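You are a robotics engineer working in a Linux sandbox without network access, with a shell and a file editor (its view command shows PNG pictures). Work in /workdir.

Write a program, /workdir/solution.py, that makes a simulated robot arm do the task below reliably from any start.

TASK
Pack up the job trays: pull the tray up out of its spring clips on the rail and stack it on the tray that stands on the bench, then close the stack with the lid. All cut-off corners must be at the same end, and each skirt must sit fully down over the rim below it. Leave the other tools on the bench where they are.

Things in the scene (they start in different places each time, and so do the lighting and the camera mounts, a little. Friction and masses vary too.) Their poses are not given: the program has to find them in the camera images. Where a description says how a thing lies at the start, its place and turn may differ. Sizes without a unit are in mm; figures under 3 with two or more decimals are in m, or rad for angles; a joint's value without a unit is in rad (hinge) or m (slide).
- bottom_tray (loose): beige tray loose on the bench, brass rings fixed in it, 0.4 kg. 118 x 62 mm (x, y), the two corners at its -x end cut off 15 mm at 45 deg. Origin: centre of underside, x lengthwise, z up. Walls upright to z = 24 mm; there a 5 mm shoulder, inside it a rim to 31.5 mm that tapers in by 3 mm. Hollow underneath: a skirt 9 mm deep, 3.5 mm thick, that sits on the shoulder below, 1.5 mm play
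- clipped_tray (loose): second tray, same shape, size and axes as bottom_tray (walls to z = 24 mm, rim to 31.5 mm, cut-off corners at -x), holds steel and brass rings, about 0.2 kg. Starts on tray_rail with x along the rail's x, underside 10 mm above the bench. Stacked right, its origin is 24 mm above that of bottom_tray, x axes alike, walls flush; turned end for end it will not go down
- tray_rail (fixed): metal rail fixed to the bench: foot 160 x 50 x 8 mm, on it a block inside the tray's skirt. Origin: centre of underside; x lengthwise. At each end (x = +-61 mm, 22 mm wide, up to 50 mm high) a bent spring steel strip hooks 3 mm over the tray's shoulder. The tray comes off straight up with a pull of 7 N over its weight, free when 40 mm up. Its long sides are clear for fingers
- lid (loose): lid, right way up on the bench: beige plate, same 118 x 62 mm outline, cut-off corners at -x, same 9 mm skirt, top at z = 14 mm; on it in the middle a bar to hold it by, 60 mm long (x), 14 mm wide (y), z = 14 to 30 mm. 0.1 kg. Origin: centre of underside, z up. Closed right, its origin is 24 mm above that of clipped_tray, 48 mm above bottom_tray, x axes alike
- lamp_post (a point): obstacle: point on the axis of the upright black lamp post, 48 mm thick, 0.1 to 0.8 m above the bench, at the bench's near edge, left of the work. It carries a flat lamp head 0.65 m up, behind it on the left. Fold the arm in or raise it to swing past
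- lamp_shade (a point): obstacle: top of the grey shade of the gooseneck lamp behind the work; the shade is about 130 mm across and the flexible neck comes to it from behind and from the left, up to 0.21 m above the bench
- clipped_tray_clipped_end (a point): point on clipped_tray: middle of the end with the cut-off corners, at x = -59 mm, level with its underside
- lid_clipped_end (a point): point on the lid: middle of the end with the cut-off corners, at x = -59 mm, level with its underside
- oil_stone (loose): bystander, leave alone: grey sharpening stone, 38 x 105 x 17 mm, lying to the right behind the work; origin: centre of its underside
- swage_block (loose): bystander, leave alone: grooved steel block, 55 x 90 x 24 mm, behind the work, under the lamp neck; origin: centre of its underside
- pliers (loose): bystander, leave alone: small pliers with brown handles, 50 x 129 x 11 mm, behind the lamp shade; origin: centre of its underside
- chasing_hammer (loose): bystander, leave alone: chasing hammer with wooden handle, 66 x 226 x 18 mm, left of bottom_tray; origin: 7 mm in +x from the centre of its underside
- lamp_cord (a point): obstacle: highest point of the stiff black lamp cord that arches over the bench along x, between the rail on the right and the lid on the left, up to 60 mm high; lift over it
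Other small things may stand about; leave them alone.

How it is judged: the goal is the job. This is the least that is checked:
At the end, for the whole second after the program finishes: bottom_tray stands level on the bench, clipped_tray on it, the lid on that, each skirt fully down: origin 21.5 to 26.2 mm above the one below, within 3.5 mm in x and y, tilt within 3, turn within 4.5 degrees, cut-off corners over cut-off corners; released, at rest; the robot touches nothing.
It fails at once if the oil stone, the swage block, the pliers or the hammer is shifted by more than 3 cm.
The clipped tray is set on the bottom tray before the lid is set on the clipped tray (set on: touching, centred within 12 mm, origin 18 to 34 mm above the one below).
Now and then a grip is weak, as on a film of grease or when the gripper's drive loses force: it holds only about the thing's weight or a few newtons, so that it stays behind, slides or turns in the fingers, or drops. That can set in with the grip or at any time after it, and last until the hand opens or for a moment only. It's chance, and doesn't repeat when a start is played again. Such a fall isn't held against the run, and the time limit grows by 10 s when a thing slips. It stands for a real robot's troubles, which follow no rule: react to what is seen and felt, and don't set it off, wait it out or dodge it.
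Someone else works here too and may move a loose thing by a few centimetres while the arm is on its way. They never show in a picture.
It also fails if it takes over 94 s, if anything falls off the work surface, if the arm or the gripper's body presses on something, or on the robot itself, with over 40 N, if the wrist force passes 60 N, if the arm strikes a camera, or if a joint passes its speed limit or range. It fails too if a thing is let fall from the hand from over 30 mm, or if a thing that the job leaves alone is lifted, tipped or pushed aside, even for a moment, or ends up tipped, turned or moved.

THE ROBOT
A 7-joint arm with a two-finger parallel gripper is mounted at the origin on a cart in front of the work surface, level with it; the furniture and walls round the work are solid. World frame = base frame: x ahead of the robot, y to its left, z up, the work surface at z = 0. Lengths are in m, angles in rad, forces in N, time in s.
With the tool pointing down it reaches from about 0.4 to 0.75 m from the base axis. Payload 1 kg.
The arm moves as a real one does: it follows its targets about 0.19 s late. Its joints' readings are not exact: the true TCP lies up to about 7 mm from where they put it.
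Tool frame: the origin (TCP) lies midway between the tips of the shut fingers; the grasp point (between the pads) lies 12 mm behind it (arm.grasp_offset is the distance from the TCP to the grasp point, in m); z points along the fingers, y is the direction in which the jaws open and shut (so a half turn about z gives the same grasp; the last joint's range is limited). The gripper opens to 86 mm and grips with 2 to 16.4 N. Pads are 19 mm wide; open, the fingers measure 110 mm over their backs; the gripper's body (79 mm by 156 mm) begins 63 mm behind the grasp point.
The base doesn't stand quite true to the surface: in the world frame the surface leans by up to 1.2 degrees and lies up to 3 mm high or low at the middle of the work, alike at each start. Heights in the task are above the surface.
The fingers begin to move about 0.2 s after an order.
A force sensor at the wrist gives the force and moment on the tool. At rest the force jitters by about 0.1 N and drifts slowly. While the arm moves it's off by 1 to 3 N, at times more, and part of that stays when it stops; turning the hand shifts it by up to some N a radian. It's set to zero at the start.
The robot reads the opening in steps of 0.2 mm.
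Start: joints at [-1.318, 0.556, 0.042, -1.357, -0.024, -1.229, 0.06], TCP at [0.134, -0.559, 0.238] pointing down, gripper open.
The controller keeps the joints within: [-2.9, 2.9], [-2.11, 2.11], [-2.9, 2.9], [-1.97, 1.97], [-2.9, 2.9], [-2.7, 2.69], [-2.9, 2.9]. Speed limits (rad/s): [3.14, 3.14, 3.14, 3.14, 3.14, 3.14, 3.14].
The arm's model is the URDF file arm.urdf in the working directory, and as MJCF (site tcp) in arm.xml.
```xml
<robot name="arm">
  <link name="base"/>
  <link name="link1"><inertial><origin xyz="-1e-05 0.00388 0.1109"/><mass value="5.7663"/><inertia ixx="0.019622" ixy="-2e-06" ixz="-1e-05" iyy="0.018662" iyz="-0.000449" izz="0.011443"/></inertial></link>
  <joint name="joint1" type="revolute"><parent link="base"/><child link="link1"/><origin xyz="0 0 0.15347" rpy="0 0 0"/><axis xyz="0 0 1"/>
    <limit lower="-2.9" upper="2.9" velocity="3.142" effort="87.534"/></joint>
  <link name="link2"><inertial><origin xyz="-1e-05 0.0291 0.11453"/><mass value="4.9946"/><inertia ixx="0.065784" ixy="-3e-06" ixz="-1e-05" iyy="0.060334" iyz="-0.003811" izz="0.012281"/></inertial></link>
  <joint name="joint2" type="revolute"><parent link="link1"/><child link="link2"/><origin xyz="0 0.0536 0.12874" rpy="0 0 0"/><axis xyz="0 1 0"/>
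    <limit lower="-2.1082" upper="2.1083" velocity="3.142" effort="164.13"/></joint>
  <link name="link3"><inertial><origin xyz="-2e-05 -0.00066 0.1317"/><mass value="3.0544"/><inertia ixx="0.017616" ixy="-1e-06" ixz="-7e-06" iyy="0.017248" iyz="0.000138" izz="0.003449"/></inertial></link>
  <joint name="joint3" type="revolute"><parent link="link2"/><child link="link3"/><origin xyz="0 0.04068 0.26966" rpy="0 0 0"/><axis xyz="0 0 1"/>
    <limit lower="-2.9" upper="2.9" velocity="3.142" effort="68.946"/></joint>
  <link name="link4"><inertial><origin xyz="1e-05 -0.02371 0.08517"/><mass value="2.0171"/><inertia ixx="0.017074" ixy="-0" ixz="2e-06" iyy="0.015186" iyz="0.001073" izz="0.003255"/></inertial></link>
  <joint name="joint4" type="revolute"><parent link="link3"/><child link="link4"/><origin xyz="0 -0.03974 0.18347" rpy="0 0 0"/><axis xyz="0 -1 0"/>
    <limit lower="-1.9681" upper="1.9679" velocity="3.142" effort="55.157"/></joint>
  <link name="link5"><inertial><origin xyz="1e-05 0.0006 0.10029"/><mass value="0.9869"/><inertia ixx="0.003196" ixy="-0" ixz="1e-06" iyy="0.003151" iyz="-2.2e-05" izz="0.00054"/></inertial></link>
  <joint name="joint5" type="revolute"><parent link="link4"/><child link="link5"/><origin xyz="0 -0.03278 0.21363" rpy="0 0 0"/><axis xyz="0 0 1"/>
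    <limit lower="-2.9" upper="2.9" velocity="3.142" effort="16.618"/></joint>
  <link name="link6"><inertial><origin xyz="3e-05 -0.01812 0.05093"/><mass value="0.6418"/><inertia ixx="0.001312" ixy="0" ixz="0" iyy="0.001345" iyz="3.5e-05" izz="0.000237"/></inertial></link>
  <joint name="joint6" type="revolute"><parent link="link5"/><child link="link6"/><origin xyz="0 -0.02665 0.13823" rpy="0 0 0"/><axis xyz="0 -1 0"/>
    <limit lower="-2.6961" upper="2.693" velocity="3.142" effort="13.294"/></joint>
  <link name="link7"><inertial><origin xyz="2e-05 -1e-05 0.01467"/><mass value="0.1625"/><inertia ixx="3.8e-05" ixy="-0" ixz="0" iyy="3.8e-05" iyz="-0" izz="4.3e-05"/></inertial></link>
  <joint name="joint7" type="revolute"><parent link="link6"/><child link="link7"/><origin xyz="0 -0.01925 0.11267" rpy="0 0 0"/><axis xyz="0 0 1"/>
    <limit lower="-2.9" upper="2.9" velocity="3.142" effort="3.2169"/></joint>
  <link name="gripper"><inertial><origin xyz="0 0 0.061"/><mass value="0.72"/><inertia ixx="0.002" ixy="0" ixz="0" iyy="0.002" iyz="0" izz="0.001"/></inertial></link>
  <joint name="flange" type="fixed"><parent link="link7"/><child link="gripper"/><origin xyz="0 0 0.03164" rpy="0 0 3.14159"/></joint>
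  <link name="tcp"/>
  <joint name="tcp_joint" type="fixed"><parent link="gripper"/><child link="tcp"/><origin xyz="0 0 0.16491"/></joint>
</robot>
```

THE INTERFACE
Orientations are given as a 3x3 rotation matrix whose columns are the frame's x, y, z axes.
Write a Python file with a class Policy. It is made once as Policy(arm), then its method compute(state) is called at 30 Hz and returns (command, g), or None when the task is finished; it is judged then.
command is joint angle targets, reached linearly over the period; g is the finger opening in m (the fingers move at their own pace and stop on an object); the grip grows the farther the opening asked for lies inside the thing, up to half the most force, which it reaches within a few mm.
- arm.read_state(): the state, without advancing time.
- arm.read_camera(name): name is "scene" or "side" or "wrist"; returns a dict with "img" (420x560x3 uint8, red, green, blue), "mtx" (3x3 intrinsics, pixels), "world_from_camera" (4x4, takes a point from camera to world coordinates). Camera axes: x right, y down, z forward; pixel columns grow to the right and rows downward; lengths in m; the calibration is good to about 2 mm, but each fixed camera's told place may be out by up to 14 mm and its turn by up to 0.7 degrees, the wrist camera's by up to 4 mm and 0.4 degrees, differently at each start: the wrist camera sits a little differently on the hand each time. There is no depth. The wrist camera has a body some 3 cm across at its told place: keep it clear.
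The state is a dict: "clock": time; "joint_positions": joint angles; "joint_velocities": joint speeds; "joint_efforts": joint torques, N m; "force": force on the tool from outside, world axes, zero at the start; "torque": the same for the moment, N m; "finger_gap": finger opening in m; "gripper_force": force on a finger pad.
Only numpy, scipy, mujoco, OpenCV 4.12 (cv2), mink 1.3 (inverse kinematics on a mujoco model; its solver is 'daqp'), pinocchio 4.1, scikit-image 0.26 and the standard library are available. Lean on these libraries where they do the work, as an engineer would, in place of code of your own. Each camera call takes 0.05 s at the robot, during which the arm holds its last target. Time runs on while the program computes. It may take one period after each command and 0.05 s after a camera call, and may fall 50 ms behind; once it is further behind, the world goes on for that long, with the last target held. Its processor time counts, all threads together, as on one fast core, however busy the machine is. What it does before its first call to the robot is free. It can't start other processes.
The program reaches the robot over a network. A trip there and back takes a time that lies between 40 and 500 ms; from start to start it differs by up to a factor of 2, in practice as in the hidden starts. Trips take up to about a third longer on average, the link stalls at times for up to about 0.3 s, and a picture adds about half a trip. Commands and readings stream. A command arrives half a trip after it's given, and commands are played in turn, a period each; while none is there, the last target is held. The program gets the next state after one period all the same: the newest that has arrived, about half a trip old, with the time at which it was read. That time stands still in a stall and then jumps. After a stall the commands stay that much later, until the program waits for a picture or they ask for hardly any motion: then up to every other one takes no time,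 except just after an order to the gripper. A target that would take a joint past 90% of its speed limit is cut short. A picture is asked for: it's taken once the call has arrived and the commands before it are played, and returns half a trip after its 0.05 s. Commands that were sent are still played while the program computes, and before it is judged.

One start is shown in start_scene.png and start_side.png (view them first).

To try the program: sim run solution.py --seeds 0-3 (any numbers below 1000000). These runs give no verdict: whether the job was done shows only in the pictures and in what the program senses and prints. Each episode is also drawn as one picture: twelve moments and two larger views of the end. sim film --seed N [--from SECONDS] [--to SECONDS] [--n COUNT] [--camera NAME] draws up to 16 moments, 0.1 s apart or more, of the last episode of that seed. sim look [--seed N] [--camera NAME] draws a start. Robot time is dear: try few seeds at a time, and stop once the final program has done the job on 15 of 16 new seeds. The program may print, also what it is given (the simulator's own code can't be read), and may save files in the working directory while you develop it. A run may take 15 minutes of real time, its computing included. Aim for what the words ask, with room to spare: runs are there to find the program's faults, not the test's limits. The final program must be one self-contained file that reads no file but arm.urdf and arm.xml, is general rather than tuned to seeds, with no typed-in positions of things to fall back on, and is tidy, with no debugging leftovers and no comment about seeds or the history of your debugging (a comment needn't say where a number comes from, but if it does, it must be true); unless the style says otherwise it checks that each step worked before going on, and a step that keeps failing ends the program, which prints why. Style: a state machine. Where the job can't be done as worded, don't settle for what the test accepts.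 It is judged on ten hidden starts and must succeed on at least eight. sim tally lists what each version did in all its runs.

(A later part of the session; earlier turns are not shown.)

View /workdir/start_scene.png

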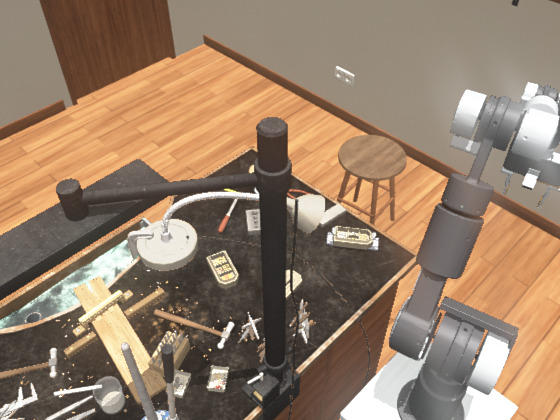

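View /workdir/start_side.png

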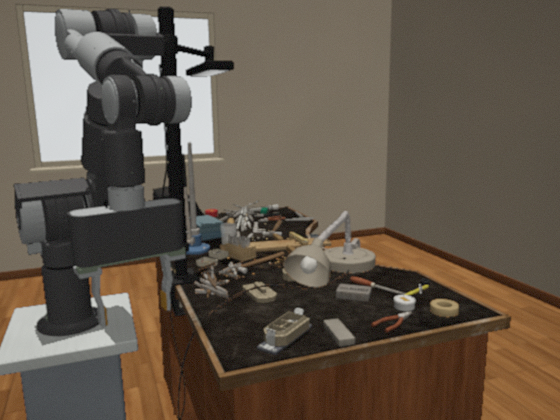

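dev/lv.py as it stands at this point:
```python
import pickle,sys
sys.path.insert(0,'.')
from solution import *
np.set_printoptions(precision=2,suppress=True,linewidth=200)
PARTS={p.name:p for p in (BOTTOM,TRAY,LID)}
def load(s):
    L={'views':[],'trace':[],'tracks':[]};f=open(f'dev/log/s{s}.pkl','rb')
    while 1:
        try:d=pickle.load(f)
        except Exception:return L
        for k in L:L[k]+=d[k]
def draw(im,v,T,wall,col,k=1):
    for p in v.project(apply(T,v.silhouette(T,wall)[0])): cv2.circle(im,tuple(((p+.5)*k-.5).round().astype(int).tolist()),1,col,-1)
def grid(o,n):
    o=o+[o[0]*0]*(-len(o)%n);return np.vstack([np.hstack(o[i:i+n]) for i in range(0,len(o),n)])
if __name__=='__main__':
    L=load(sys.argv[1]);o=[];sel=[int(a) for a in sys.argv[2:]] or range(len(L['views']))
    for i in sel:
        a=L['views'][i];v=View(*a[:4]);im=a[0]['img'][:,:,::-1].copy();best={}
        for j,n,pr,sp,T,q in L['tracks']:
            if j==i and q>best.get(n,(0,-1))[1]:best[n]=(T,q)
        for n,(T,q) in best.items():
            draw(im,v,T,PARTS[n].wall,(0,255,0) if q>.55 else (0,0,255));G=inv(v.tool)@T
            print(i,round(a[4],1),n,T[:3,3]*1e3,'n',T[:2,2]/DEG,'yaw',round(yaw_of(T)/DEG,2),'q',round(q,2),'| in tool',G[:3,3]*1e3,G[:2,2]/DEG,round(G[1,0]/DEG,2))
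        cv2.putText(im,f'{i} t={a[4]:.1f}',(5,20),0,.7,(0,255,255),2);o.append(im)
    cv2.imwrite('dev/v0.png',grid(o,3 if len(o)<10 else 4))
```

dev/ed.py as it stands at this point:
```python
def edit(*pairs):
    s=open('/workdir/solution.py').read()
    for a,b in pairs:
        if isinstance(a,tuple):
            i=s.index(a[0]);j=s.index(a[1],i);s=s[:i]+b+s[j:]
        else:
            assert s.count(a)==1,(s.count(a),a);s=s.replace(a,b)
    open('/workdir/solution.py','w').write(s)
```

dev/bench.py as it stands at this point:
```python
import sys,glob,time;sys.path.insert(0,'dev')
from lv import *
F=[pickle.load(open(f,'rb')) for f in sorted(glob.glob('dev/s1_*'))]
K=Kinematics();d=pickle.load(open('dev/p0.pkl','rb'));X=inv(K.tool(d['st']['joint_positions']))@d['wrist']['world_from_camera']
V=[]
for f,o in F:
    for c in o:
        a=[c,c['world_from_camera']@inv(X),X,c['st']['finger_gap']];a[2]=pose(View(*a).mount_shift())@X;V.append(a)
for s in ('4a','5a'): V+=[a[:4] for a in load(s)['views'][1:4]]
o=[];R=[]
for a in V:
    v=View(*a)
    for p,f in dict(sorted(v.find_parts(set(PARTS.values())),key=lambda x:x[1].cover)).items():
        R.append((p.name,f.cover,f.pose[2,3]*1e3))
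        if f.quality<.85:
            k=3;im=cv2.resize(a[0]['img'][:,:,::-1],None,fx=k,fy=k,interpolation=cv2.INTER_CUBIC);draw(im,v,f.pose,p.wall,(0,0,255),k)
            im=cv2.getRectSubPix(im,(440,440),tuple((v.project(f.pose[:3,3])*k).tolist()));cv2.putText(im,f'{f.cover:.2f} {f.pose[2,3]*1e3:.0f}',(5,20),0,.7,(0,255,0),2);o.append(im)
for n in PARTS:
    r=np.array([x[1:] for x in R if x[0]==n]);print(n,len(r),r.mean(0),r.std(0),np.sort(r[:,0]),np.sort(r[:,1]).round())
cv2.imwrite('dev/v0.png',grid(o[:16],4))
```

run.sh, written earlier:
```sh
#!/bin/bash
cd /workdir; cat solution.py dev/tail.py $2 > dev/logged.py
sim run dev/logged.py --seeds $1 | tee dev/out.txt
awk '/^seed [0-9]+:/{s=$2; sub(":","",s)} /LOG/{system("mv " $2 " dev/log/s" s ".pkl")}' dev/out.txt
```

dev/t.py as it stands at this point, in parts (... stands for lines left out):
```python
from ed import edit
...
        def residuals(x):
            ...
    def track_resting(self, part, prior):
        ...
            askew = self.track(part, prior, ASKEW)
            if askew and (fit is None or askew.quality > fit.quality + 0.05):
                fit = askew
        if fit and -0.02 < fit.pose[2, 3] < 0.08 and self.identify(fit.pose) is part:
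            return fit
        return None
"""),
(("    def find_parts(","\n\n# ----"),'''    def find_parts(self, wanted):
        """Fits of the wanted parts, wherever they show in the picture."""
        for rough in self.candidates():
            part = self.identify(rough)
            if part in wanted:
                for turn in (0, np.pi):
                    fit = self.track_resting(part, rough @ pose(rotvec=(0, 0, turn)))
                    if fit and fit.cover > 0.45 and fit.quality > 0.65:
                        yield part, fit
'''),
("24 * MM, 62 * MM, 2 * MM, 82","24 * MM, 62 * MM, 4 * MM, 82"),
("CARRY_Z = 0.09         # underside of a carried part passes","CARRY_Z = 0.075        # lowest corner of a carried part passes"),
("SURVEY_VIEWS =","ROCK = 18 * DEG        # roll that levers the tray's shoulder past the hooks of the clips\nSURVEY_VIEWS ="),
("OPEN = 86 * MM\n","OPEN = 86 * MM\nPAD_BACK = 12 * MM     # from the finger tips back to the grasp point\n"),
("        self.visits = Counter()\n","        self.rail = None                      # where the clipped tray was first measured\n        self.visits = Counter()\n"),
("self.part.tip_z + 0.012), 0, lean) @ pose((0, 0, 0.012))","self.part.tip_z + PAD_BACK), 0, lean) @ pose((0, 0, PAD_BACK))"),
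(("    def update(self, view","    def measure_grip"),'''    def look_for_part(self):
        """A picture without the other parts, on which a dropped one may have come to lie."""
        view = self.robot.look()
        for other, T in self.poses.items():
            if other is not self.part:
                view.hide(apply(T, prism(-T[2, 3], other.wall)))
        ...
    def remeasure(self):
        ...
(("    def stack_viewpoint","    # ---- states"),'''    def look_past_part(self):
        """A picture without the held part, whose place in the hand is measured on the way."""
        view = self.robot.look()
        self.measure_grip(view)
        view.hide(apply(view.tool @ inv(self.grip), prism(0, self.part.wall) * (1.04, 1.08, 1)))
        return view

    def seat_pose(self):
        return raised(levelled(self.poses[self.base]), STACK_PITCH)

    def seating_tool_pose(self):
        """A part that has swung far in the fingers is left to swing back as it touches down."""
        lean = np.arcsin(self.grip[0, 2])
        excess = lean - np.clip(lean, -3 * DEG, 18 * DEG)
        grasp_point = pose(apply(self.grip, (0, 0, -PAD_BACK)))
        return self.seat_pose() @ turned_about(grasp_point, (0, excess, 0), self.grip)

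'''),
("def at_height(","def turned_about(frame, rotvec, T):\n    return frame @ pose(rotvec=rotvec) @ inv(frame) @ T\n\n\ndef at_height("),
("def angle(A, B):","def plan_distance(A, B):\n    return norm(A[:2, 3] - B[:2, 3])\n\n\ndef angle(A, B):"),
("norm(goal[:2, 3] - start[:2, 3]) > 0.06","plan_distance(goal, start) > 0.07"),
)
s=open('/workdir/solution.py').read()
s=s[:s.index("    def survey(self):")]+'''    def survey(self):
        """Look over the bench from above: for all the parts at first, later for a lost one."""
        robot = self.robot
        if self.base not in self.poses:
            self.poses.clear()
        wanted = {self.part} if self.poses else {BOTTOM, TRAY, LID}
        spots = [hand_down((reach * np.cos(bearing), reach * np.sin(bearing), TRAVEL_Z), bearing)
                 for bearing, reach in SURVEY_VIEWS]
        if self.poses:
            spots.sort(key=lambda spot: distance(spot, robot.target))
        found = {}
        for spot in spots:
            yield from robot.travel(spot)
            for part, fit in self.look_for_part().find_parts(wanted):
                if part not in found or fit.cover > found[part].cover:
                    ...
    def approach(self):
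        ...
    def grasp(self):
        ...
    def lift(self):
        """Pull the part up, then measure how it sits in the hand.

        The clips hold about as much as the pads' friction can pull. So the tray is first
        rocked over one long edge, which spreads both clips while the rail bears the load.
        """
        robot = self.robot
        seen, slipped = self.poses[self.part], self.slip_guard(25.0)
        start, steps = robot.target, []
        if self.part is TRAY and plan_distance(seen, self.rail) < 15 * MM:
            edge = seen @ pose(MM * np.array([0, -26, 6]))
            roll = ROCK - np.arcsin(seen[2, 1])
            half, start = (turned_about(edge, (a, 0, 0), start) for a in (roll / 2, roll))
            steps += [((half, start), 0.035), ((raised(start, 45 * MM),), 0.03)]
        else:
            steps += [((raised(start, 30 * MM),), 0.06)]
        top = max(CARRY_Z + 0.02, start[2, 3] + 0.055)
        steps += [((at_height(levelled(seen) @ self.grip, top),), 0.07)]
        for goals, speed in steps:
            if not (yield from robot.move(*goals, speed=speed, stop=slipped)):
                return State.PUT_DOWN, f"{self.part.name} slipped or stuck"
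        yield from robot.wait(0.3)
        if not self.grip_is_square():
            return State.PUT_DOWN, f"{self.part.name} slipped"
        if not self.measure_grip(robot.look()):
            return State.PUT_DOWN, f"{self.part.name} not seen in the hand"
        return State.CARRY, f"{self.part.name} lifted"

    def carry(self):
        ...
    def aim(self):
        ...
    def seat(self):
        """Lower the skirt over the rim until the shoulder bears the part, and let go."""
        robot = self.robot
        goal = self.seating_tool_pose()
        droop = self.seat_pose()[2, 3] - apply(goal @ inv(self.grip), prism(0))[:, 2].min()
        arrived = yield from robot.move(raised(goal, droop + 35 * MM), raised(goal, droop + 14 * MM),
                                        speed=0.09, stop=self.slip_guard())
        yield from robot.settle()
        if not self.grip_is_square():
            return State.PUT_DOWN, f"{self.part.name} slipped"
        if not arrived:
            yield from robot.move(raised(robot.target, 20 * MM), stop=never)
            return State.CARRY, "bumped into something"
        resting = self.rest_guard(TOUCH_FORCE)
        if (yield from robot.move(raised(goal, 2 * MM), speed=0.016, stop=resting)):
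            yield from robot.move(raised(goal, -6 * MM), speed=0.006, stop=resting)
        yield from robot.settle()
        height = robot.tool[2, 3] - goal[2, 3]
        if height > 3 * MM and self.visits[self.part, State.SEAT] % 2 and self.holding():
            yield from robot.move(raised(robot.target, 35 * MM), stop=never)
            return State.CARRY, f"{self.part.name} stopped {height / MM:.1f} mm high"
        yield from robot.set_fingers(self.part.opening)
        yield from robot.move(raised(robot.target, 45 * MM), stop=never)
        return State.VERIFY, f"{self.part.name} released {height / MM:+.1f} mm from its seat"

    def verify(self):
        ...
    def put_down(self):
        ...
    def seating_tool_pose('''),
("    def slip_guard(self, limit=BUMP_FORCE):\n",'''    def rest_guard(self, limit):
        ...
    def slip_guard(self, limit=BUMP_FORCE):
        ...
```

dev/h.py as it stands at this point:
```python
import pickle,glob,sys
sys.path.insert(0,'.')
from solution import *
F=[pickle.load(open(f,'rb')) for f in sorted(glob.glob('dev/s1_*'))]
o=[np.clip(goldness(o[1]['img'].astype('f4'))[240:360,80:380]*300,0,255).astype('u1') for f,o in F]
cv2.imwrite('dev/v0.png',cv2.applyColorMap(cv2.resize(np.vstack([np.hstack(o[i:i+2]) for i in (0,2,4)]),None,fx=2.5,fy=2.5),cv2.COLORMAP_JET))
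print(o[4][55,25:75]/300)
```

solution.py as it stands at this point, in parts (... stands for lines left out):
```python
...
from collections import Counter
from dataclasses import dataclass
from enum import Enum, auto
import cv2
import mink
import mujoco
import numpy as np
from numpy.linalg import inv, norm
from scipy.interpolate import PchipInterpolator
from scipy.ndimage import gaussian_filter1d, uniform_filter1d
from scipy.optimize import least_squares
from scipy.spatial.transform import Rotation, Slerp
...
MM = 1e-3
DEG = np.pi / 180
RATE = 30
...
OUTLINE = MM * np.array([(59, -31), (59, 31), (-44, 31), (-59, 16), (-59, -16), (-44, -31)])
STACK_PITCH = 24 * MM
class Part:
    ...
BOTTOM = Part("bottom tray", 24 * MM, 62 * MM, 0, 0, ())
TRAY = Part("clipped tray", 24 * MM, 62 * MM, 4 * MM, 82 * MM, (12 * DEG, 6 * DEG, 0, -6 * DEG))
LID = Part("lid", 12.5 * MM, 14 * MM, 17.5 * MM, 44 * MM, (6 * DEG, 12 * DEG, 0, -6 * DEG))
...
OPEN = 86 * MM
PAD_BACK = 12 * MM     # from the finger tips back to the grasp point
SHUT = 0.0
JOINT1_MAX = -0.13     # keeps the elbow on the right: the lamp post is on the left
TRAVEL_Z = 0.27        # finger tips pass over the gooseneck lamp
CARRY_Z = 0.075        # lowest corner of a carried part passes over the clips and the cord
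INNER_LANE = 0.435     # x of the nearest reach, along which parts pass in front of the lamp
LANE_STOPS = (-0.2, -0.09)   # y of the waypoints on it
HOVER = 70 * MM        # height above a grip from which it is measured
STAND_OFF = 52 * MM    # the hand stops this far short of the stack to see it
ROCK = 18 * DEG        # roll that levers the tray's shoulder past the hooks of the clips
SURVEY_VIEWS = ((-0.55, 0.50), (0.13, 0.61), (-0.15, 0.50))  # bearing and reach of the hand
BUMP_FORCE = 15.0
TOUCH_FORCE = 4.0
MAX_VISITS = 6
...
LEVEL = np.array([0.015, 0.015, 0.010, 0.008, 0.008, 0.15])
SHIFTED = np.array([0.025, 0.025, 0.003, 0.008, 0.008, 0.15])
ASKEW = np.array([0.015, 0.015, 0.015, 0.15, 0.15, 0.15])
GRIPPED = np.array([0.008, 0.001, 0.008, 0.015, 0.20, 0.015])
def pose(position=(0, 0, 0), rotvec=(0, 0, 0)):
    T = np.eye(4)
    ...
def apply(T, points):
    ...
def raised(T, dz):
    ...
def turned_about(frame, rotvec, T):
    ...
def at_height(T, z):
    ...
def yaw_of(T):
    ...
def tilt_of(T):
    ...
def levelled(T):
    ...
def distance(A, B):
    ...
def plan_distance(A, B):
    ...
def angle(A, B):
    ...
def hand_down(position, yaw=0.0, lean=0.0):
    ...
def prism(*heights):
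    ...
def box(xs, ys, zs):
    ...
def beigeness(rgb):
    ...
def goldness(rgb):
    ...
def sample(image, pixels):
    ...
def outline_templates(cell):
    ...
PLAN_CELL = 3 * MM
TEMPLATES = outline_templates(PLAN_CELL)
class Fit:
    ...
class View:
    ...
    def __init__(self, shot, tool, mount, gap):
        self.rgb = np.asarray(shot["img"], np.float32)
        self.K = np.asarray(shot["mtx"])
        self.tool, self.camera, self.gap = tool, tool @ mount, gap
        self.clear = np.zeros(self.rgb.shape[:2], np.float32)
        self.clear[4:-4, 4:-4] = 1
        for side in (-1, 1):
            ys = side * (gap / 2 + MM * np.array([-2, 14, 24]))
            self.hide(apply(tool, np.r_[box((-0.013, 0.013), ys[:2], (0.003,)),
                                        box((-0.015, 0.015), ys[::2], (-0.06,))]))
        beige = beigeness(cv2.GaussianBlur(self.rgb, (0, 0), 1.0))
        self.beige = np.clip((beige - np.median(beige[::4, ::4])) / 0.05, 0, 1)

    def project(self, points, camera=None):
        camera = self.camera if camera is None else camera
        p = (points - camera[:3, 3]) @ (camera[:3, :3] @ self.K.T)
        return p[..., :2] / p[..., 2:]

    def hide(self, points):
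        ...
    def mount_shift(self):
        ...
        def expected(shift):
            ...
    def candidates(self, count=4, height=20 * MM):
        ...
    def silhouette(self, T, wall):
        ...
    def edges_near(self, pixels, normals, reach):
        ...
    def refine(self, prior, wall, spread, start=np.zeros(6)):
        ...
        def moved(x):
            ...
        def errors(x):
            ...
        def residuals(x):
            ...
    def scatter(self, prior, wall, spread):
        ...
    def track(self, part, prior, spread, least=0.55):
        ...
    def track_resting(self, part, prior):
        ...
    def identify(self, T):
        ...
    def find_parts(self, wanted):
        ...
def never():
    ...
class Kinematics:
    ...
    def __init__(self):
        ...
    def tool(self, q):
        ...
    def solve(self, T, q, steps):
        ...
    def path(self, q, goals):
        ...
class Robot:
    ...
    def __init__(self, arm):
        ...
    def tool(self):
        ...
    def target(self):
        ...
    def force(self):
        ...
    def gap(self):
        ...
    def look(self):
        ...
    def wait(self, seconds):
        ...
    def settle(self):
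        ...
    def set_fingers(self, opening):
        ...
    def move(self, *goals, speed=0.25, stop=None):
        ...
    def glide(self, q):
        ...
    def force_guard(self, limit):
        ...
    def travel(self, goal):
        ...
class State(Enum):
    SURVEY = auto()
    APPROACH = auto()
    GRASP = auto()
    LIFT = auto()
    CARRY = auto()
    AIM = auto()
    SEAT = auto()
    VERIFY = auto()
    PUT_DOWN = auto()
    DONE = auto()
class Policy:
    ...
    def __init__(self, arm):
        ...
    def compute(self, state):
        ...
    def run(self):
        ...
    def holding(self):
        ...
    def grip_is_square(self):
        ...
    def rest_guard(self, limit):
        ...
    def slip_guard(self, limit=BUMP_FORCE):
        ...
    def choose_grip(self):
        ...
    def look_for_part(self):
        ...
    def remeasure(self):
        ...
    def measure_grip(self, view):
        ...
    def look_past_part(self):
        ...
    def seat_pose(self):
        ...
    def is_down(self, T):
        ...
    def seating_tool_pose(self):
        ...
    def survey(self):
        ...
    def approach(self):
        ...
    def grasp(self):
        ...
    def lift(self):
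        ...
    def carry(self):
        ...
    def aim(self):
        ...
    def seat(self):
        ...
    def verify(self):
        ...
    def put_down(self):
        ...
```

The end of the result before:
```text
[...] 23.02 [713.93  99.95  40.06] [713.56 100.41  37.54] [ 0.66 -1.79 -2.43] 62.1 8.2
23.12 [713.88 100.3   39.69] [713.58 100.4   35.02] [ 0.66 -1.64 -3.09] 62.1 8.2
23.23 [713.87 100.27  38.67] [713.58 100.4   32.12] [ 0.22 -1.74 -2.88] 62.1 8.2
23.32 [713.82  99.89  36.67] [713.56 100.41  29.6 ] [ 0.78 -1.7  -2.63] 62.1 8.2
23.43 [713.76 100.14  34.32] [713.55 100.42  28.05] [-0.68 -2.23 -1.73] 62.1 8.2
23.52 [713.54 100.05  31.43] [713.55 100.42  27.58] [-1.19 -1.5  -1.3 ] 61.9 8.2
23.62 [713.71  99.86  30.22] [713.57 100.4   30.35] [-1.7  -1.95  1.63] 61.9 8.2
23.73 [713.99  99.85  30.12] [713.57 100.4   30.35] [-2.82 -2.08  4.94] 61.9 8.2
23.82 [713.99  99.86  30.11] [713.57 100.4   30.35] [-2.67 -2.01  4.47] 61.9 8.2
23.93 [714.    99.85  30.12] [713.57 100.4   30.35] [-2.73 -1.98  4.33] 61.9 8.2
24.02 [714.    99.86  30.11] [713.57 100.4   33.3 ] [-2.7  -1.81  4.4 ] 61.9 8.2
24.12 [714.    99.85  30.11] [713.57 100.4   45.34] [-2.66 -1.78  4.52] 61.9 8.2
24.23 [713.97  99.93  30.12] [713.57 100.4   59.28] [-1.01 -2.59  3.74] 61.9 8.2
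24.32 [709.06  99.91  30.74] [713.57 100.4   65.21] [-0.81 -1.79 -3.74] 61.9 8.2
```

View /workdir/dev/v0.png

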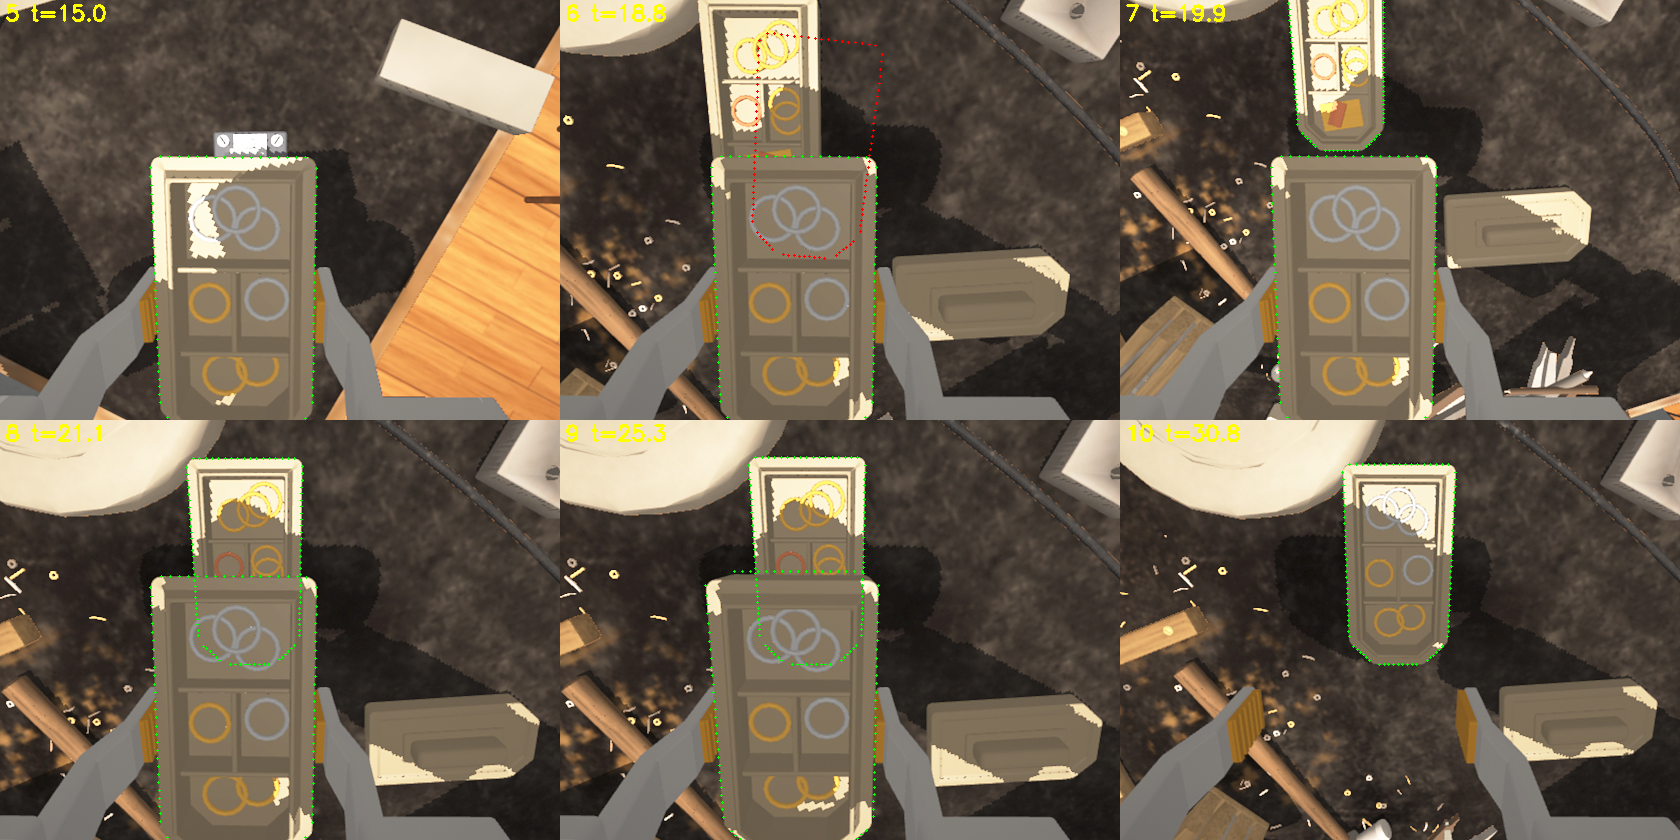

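```bash
cd /workdir; cp dev/log/s18.pkl dev/log/s18a.pkl;cp dev/log/s17.pkl dev/log/s17a.pkl; sim film --seed 18 --from 22.7 --to 24.5 --n 12 --camera wrist; cp pics/$(ls -t pics | head -1) dev/v1.png
cat > dev/bl.py <<'E'

def _run(s):
    r=s.robot; np.set_printoptions(precision=2,suppress=True)
    yield from s.survey()
    B=levelled(s.poses[BOTTOM])
    for i,(x,y,z,l) in enumerate(((-.09,-.03,.09,0),(-.052,0,.09,0),(0,0,.05,12),(-.052,0,.09,0),(0,0,.05,6),(0,0,.05,0),(0,0,.05,12),(-.06,0,.09,12),(0,0,.05,12))):
        yield from r.move(B@hand_down((x,y,z),0,l*DEG)); yield from r.settle()
        v=r.look();f=v.track(BOTTOM,B,ASKEW)
        if i==0:B=levelled(f.pose)
        print(x,z,l,(inv(B)@f.pose)[:3,3]*1e3,(inv(B)@f.pose)[:2,2]/DEG,round(yaw_of(f.pose)/DEG,2),round(f.quality,2),(inv(r.tool)@v.tool)[:3,3]*1e3)
_P.run=_run
E
dev/run.sh 17-18 dev/bl.py
cat > dev/off.py <<'E'
import sys;sys.path.insert(0,'dev')
from lv import *
for s in sys.argv[1:]:
    L=load(s);last={};o={}
    for j,n,pr,sp,T,q in L['tracks']:
        if q>.8 and j>4:
            last[n]=T
            b={'lid':'clipped tray','clipped tray':'bottom tray'}.get(n)
            if b in last and distance(T,last[b])<.027 and sp[3]>.1:o[n]=np.r_[(inv(last[b])@T)[:3,3]*1e3,yaw_of(inv(last[b])@T)/DEG]
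    print(s,*o.values())
E
python3 dev/off.py 0 3 7 17a 18a 31 42 44
```

View /workdir/dev/v1.png

```text
picture: /workdir/pics/part_1_18.png
seed 17: ran (16.48 s, 1.23 s of it while the program computed)
  peaks (forces smoothed over 0.04 s; joint_speed as a share of its limit): {'wrist_N': 1.49, 'joint_speed': 0.38}
  printed:
    LOG dev/log/1799220295.530.pkl
    -0.09 0.09 0 [0. 0. 0.] [-0.24  0.47] 3.22 1.0 [-0.17  0.07  0.22]
    -0.052 0.09 0 [-0.56  0.72  0.16] [-0.33  0.23] 3.24 1.0 [ 0.26 -0.28 -0.13]
    0 0.05 12 [-0.9   0.83  0.11] [-0.36  0.44] 3.16 1.0 [-0.12  0.16  0.12]
    -0.052 0.09 0 [-0.58  0.62  0.25] [-0.21  0.5 ] 3.24 1.0 [ 0.15 -0.29 -0.43]
    0 0.05 6 [-0.68  1.24  0.21] [-0.29  0.39] 3.24 1.0 [ 0.17 -0.05  0.22]
    0 0.05 0 [-0.52  1.55  0.29] [-0.27  0.52] 3.27 1.0 [-0.05 -0.21 -0.01]
    0 0.05 12 [-0.92  0.91  0.01] [-0.29  0.18] 3.21 1.0 [ 0.01  0.23 -0.18]
    -0.06 0.09 12 [-0.85 -0.22 -0.03] [-0.4  0.5] 3.09 1.0 [-0.26 -0.18  0.  ]
    0 0.05 12 [-0.81  0.75  0.24] [-0.43  0.62] 3.14 1.0 [ 0.21 -0.21  0.26]
seed 18: ran (17.44 s, 1.49 s of it while the program computed)
  peaks (forces smoothed over 0.04 s; joint_speed as a share of its limit): {'wrist_N': 1.37, 'joint_speed': 0.41}; upsets: ['bottom_tray was moved 35 mm at 6.2 s']
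  printed:
    LOG dev/log/1799220295.462.pkl
    -0.09 0.09 0 [0. 0. 0.] [-0.27  0.29] -24.65 0.98 [-0.2   0.03  0.27]
    -0.052 0.09 0 [-0.99  1.24  0.26] [-0.32 -0.03] -24.58 1.0 [ 0.23 -0.25 -0.15]
    0 0.05 12 [-1.02  1.37  0.22] [-0.46  0.03] -24.64 0.99 [-0.3  -0.38  0.16]
    -0.052 0.09 0 [-0.96  1.36  0.15] [-0.56 -0.36] -24.62 1.0 [ 0.23 -0.12 -0.6 ]
    0 0.05 6 [-1.    1.77  0.38] [-0.54  0.04] -24.61 1.0 [0.3  0.25 0.42]
    0 0.05 0 [-0.83  2.14  0.67] [-0.54  0.15] -24.61 0.99 [-0.73 -1.17 -0.03]
    0 0.05 12 [-1.04  1.33  0.17] [-0.29  0.13] -24.62 1.0 [ 0.03 -0.1  -0.2 ]
    -0.06 0.09 12 [-1.21 -0.    0.14] [-0.39  0.81] -24.69 1.0 [-0.29 -0.09 -0.02]
    0 0.05 12 [-1.09  1.36  0.2 ] [-0.47  0.01] -24.63 0.99 [0.47 0.43 0.35]
seed 17 drawn, picture: /workdir/pics/film_27_17.png
seed 18 drawn, picture: /workdir/pics/film_27_18.png
2 run
0 [ 0.66  1.05 23.6   0.08] [ 0.9   0.43 24.17  0.03]
3 [ 0.97  0.85 23.77  0.06] [ 0.96  0.85 24.02 -0.05]
7 [ 0.62  1.02 23.76  0.23] [ 0.55  0.44 23.96  0.1 ]
17a [ 1.9   0.49 23.98  0.19] [ 0.91 -0.21 24.44  0.08]
18a [-1.51  0.17 23.58 -0.33] [ 0.22  0.54 24.1   0.04]
31 [ 1.04 -0.06 24.18 -0.13] [ 1.63 -0.84 24.04  0.  ]
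42 [ 1.59  0.51 23.99  0.06] [ 1.09  0.31 24.21  0.02]
44 [ 0.85  0.3  24.03  0.23] [ 0.87  0.39 24.56  0.12]
```

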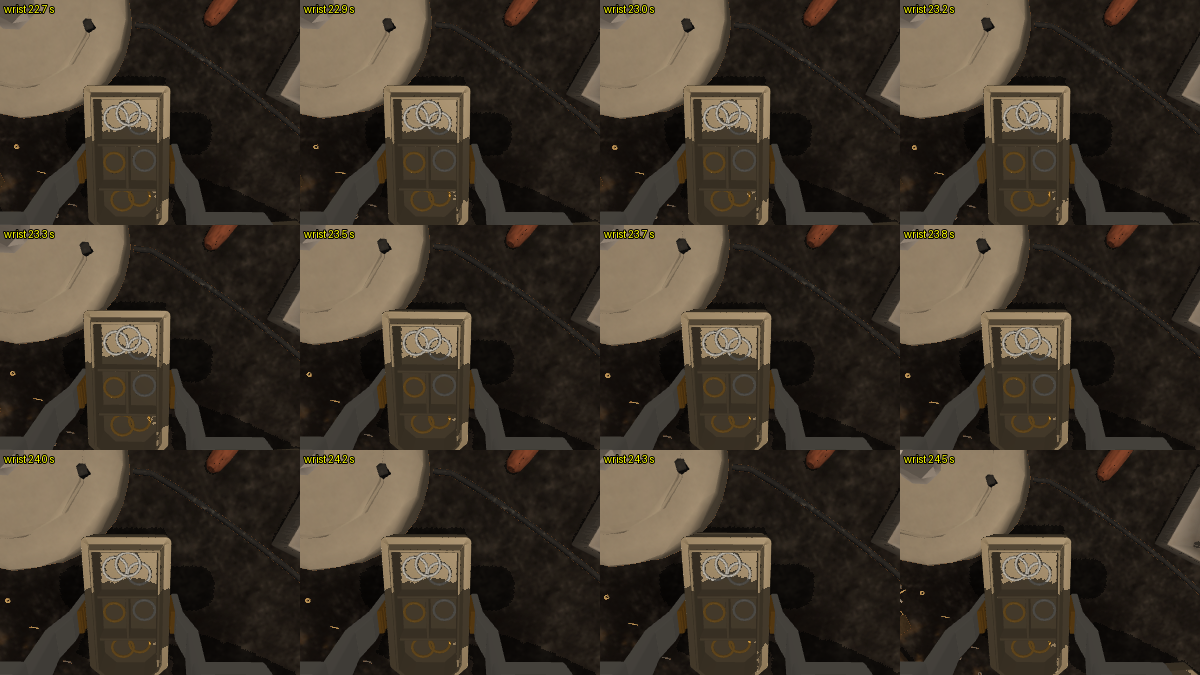

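```bash
cd /workdir; cat > dev/t.py <<'E'
from ed import edit
edit(
("    def find_parts(",'''    def is_crossed(self, part, T):
        """Whether something dark lies across the flat top of a part in the picture."""
        top = box(MM * np.arange(-54, 55), MM * np.arange(-15, 16, 3), (part.wall,))
        pixels = self.project(apply(T, top))[None]
        return np.sum((sample(self.beige, pixels) < 0.3) & (sample(self.clear, pixels) > 0.5)) > 8

    def find_parts('''),
("        self.visits = Counter()\n","        self.from_right = None                # survey picture that looks across the cord\n        self.visits = Counter()\n"),
("""            for part, fit in self.look_for_part().find_parts(wanted):
""","""            view = self.look_for_part()
            self.from_right = self.from_right or view
            for part, fit in view.find_parts(wanted):
"""),
("""        else:
            steps += [((raised(start, 30 * MM),), 0.06)]
""","""        else:
            aside = self.sidestep()
            if aside:
                steps += [((raised(start, 6 * MM), pose((0, aside, 8 * MM)) @ start), 0.025)]
                start, seen = (pose((0, aside, 0)) @ T for T in (start, seen))
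            steps += [((raised(start, 30 * MM),), 0.06)]
"""),
("    def seat_pose(",'''    def sidestep(self):
        """How far left to draw the lid before lifting it, if the cord arches over its end."""
        if self.part is not LID or not self.from_right.is_crossed(LID, self.poses[LID]):
            return 0.0
        lid, stack = (apply(self.poses[part], prism(0) * 1.05)[:, :2] / MM for part in (LID, TRAY))
        for aside in (30, 20, 10):
            if cv2.intersectConvexConvex(np.float32(lid + (0, aside)), np.float32(stack))[0] == 0:
                return aside * MM
        return 0.0

    def seat_pose('''),
("raised(robot.target, 35 * MM), stop=never)","raised(robot.target, 35 * MM), speed=0.03, stop=never)"),
)
E
python3 dev/t.py
cat > dev/cr.py <<'E'
import sys;sys.path.insert(0,'dev')
from lv import *
o=[]
for s in sys.argv[1:]:
    L=load(s);v=View(*L['views'][1][:4]);T=[T for j,n,pr,sp,T,q in L['tracks'] if n=='lid' and j>5 and q>.8][1]
    top = box(MM * np.arange(-54, 55), MM * np.arange(-15, 16, 3), (.0125,));px=v.project(apply(T,top))[None];c=sample(v.clear,px)>.5;g=sample(v.rgb,px).mean(-1)
    print(s,apply(T,[-.059,0,0])*1e3,v.is_crossed(LID,T),np.sum((sample(v.beige,px)<.3)&c),np.sum((sample(v.beige,px)<.7)&c),np.sum((g<80)&c));o.append(cv2.resize(L['views'][1][0]['img'][130:290,:160,::-1],None,fx=2.3,fy=2.3))
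cv2.imwrite('dev/v0.png',grid(o,5))
E
python3 dev/cr.py 0 3 7 17a 18a 31 42 44 4a 5a
```

View /workdir/dev/v0.png

```text
0 [496.89 -38.68  -1.4 ] False 0 0 0
3 [504.1  -41.18  -1.48] False 0 0 0
7 [490.91 -44.33  -1.54] False 0 0 10
17a [454.09  -7.    -2.42] True 15 86 0
18a [519.31 -32.49  -1.47] False 0 0 0
31 [ 443.64 -101.52   -3.37] True 32 65 67
42 [515.64  16.98  -3.61] False 0 0 0
44 [493.65  24.55  -2.36] False 0 1 0
4a [492.69 -51.13  -4.6 ] False 0 1 33
5a [513.29 -72.16  -3.73] True 42 58 67
```

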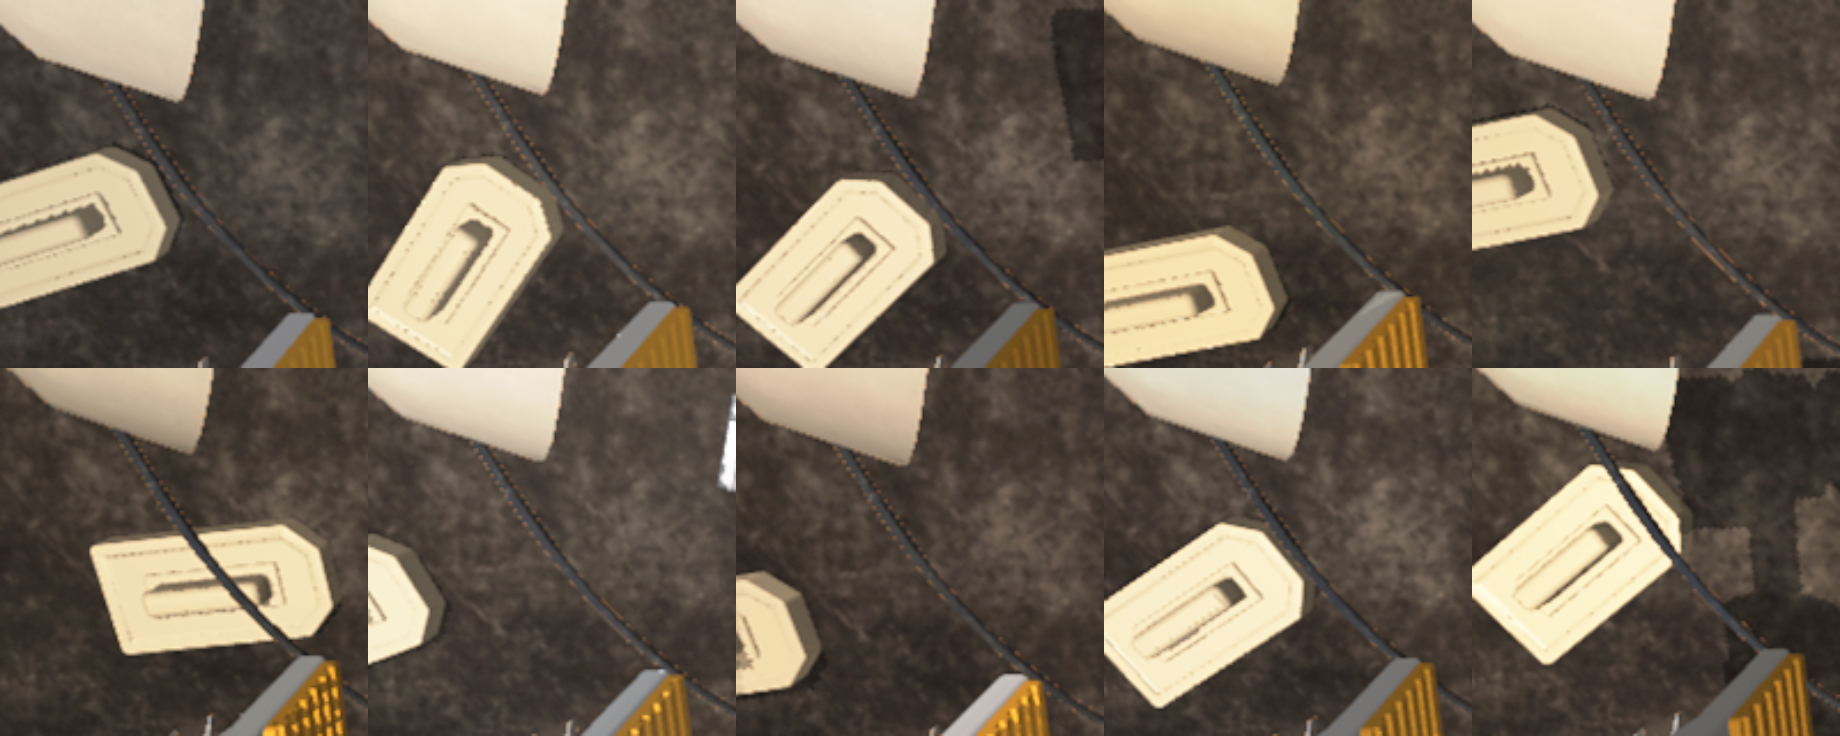

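```bash
cd /workdir; cat > dev/t.py <<'E'
from ed import edit
edit(
(("    def is_crossed(","    def find_parts("),'''    def crossing(self, part, T):
        """The point on a part's flat top where something thin and dark hides it, or None."""
        top = apply(T, box(MM * np.arange(-54, 55), MM * np.arange(-15, 16, 3), (part.wall,)))
        rgb, beige, clear = (sample(image, self.project(top)[None])[0]
                             for image in (self.rgb, self.beige, self.clear))
        hidden = (beige < 0.3) & (rgb.mean(-1) < 130) & (clear > 0.5)
        return top[hidden].mean(0) if 0.007 < hidden.mean() < 0.2 else None

'''),
(("    def sidestep(","    def seat_pose("),'''    def sidestep(self):
        """How far left to draw the lid before lifting it, if the cord arches over it."""
        cord = self.from_right.crossing(LID, self.poses[LID]) if self.part is LID else None
        if cord is None:
            return 0.0
        lid, stack = (apply(self.poses[part], prism(0) * 1.05)[:, :2] / MM for part in (LID, TRAY))
        for aside in np.arange(cord[1] / MM - lid[:, 1].min(), 0, -5):
            if cv2.intersectConvexConvex(np.float32(lid + (0, aside)), np.float32(stack))[0] == 0:
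                return aside * MM
        return 0.0

'''),
(("        beige = beigeness(cv2.Gauss","    def project("),'''        smooth = cv2.GaussianBlur(self.rgb, (0, 0), 1.0)
        coarse = smooth[::4, ::4]
        bench = coarse[coarse.mean(-1) <= np.percentile(coarse.mean(-1), 40)]
        self.beige = np.clip((beigeness(smooth) - np.median(beigeness(bench))) / 0.05, 0, 1)

'''),
("pose((0, aside, 8 * MM)) @ start), 0.025)]","pose((0, aside, 8 * MM)) @ start), 0.03)]"),
)
E
python3 dev/t.py; sed -i 's/v.is_crossed/v.crossing/' dev/cr.py; python3 dev/cr.py 0 3 7 17a 18a 31 42 44 4a 5a; python3 dev/bench.py
cat > dev/inj.py <<'E'

# test only: loosen the fingers once, at a chosen moment
_PLAN=eval(open('dev/plan.txt').read())
_Q=Policy
class Policy(_Q):
    def compute(s,st):
        r=_Q.compute(s,st)
        part,state,delay=_PLAN
        if not hasattr(s,'t0') and s.visits[{'t':TRAY,'l':LID}[part],State[state]]: s.t0=st['clock']+delay; print('INJECT at',s.t0)
        if r is not None and hasattr(s,'t0') and 0<st['clock']-s.t0<.35: return r[0],s.part.width+.002
        return r
E
dev/run.sh 31
for a in "8 ('t','LIFT',1.9)" "9 ('t','CARRY',0.9)" "10 ('t','CARRY',1.7)" "11 ('l','CARRY',1.0)"; do echo "${a#* }" > dev/plan.txt; echo == $a; dev/run.sh ${a%% *} dev/inj.py; done
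```

```text
0 [496.89 -38.68  -1.4 ] None 0 0 0
3 [504.1  -41.18  -1.48] None 0 0 0
7 [490.91 -44.33  -1.54] None 0 0 10
17a [454.09  -7.    -2.42] None 0 0 0
18a [519.31 -32.49  -1.47] None 0 0 0
31 [ 443.64 -101.52   -3.37] None 8 25 67
42 [515.64  16.98  -3.61] None 0 0 0
44 [493.65  24.55  -2.36] None 0 0 0
4a [492.69 -51.13  -4.6 ] None 0 0 33
5a [513.29 -72.16  -3.73] [ 0.51 -0.05  0.01] 36 53 67
bottom tray 18 [ 0.91 -1.62] [0.11 0.92] [0.68 0.72 0.77 0.78 0.82 0.85 0.86 0.96 0.96 0.98 0.99 1.   1.   1.   1.   1.   1.   1.  ] [-3. -3. -3. -2. -2. -2. -2. -2. -2. -1. -1. -1. -1. -1. -1. -1. -0.  0.]
clipped tray 19 [0.88 3.87] [0.07 8.54] [0.72 0.76 0.8  0.83 0.84 0.85 0.85 0.86 0.89 0.89 0.89 0.91 0.91 0.92 0.94 0.95 0.96 0.98 0.99] [-19. -10.  -9.  -9.   3.   4.   5.   7.   8.   8.   9.   9.   9.   9.   9.  10.  10.  10.  11.]
lid 28 [ 0.96 -2.81] [0.08 2.93] [0.68 0.73 0.83 0.91 0.93 0.97 0.98 0.98 0.99 0.99 1.   1.   1.   1.   1.   1.   1.   1.   1.   1.   1.   1.   1.   1.   1.   1.   1.   1.  ] [-11. -10.  -9.  -7.  -4.  -4.  -3.  -3.  -3.  -3.  -2.  -2.  -2.  -2.  -2.  -2.  -2.  -2.  -1.  -1.  -1.  -1.  -1.  -0.  -0.   0.   0.   1.]
seed 31: ran (51.32 s, 2.38 s of it while the program computed)
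  peaks (forces smoothed over 0.04 s; joint_speed as a share of its limit): {'wrist_N': 7.99, 'joint_speed': 0.57}; upsets: ['bottom_tray was moved 18 mm at 19.1 s']
  printed:
    LOG dev/log/1799220461.582.pkl
      7.0 s  clipped tray found -> APPROACH
     10.4 s  clipped tray measured -> GRASP
     13.3 s  clipped tray gripped -> LIFT
     17.2 s  clipped tray lifted -> CARRY
     20.3 s  clipped tray at the stack -> AIM
     20.3 s  bottom tray is not where it was -> CARRY
     21.2 s  clipped tray at the stack -> AIM
     21.2 s  bottom tray measured -> SEAT
     25.7 s  clipped tray released -0.3 mm from its seat -> VERIFY
     26.6 s  clipped tray is down (+0.2 mm, 1.2 mm aside, tilt 0.4 deg) -> APPROACH
     30.7 s  lid measured -> GRASP
     33.6 s  lid gripped -> LIFT
     35.2 s  lid lifted -> CARRY
     37.4 s  lid at the stack -> AIM
     37.4 s  clipped tray measured -> SEAT
     43.0 s  lid stopped 4.2 mm high -> CARRY
     44.0 s  lid at the stack -> AIM
     44.0 s  clipped tray measured -> SEAT
     48.9 s  lid released -0.5 mm from its seat -> VERIFY
     49.9 s  lid is down (-0.0 mm, 1.8 mm aside, tilt 0.3 deg) -> DONE
seed 31 drawn, picture: /workdir/pics/film_28_31.png
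1 run
== 8 ('t','LIFT',1.9)
seed 8: ran (53.07 s, 1.16 s of it while the program computed)
  peaks (forces smoothed over 0.04 s; joint_speed as a share of its limit): {'wrist_N': 8.48, 'joint_speed': 0.57}; upsets: ['bottom_tray was moved 16 mm at 25.6 s']
  printed:
    LOG dev/log/1799220639.940.pkl
      4.4 s  clipped tray found -> APPROACH
      7.8 s  clipped tray measured -> GRASP
     10.7 s  clipped tray gripped -> LIFT
    INJECT at 12.575000000000001
     13.3 s  clipped tray slipped or stuck -> PUT_DOWN
     15.0 s  hand is free -> APPROACH
     16.1 s  clipped tray measured -> GRASP
     19.7 s  clipped tray gripped -> LIFT
     23.6 s  clipped tray lifted -> CARRY
     26.6 s  clipped tray at the stack -> AIM
     26.6 s  bottom tray is not where it was -> CARRY
     27.4 s  clipped tray at the stack -> AIM
     27.4 s  bottom tray measured -> SEAT
     33.0 s  clipped tray released -0.4 mm from its seat -> VERIFY
     34.1 s  clipped tray is down (-0.0 mm, 1.5 mm aside, tilt 0.8 deg) -> APPROACH
     38.7 s  lid measured -> GRASP
     41.5 s  lid gripped -> LIFT
     43.5 s  lid lifted -> CARRY
     46.2 s  lid at the stack -> AIM
     46.2 s  clipped tray measured -> SEAT
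     50.7 s  lid released +0.3 mm from its seat -> VERIFY
     51.6 s  lid is down (+0.2 mm, 0.8 mm aside, tilt 0.5 deg) -> DONE
seed 8 drawn, picture: /workdir/pics/film_29_8.png
1 run
== 9 ('t','CARRY',0.9)
seed 9: ran (45.29 s, 2.01 s of it while the program computed)
  peaks (forces smoothed over 0.04 s; joint_speed as a share of its limit): {'wrist_N': 6.75, 'joint_speed': 0.55}
  printed:
    LOG dev/log/1799220815.386.pkl
      6.2 s  clipped tray found -> APPROACH
     10.0 s  clipped tray measured -> GRASP
     12.9 s  clipped tray gripped -> LIFT
     16.8 s  clipped tray lifted -> CARRY
    INJECT at 17.6833
     19.0 s  clipped tray slipped -> PUT_DOWN
     20.4 s  hand is free -> SURVEY
     24.7 s  cannot find the clipped tray -> SURVEY
     28.3 s  cannot find the clipped tray -> SURVEY
     31.9 s  cannot find the clipped tray -> SURVEY
     35.7 s  clipped tray found -> APPROACH
     38.0 s  clipped tray is not where it was -> SURVEY
     43.8 s  cannot find the clipped tray -> SURVEY
    Giving up on the clipped tray at SURVEY: cannot find the clipped tray
seed 9 drawn, picture: /workdir/pics/film_30_9.png
1 run
== 10 ('t','CARRY',1.7)
seed 10: ran (56.82 s, 2.16 s of it while the program computed)
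  peaks (forces smoothed over 0.04 s; joint_speed as a share of its limit): {'wrist_N': 52.89, 'joint_speed': 0.5}
  printed:
    LOG dev/log/1799221001.484.pkl
      4.6 s  clipped tray found -> APPROACH
      8.8 s  clipped tray measured -> GRASP
     11.7 s  clipped tray gripped -> LIFT
     15.5 s  clipped tray lifted -> CARRY
    INJECT at 17.2333
     18.8 s  clipped tray slipped -> PUT_DOWN
     20.2 s  hand is free -> SURVEY
     22.1 s  clipped tray found -> APPROACH
     24.1 s  clipped tray measured -> GRASP
     30.4 s  missed the clipped tray -> APPROACH
     30.9 s  clipped tray measured -> GRASP
     34.6 s  clipped tray gripped -> LIFT
     35.5 s  clipped tray slipped or stuck -> PUT_DOWN
     38.2 s  hand is free -> APPROACH
     39.0 s  clipped tray measured -> GRASP
     42.8 s  clipped tray gripped -> LIFT
     43.6 s  clipped tray slipped or stuck -> PUT_DOWN
     46.5 s  hand is free -> APPROACH
     47.2 s  clipped tray measured -> GRASP
     50.9 s  clipped tray gripped -> LIFT
     51.8 s  clipped tray slipped or stuck -> PUT_DOWN
     54.6 s  hand is free -> APPROACH
     55.4 s  clipped tray is 24 mm from where it was -> APPROACH
    Giving up on the clipped tray at APPROACH: clipped tray is 24 mm from where it was
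seed 10 drawn, picture: /workdir/pics/film_31_10.png
1 run
== 11 ('l','CARRY',1.0)
seed 11: ran (58.48 s, 1.62 s of it while the program computed)
  peaks (forces smoothed over 0.04 s; joint_speed as a share of its limit): {'wrist_N': 8.2, 'joint_speed': 0.57}
  printed:
    LOG dev/log/1799221174.299.pkl
      4.3 s  clipped tray found -> APPROACH
      7.8 s  clipped tray measured -> GRASP
     10.7 s  clipped tray gripped -> LIFT
     14.6 s  clipped tray lifted -> CARRY
     18.1 s  clipped tray at the stack -> AIM
     18.1 s  bottom tray measured -> SEAT
     22.6 s  clipped tray released -0.4 mm from its seat -> VERIFY
     23.5 s  clipped tray is down (+0.0 mm, 0.7 mm aside, tilt 1.0 deg) -> APPROACH
     28.6 s  lid measured -> GRASP
     31.7 s  lid gripped -> LIFT
     35.0 s  lid lifted -> CARRY
    INJECT at 35.9833
     37.7 s  lid slipped -> PUT_DOWN
     39.1 s  hand is free -> SURVEY
     40.6 s  lid found -> APPROACH
     43.9 s  lid measured -> GRASP
     47.8 s  lid gripped -> LIFT
     49.3 s  lid lifted -> CARRY
     51.6 s  lid at the stack -> AIM
     51.6 s  clipped tray measured -> SEAT
     56.1 s  lid released +0.3 mm from its seat -> VERIFY
     57.0 s  lid is down (+0.4 mm, 0.8 mm aside, tilt 0.6 deg) -> DONE
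seed 11 drawn, picture: /workdir/pics/film_32_11.png
1 run
```

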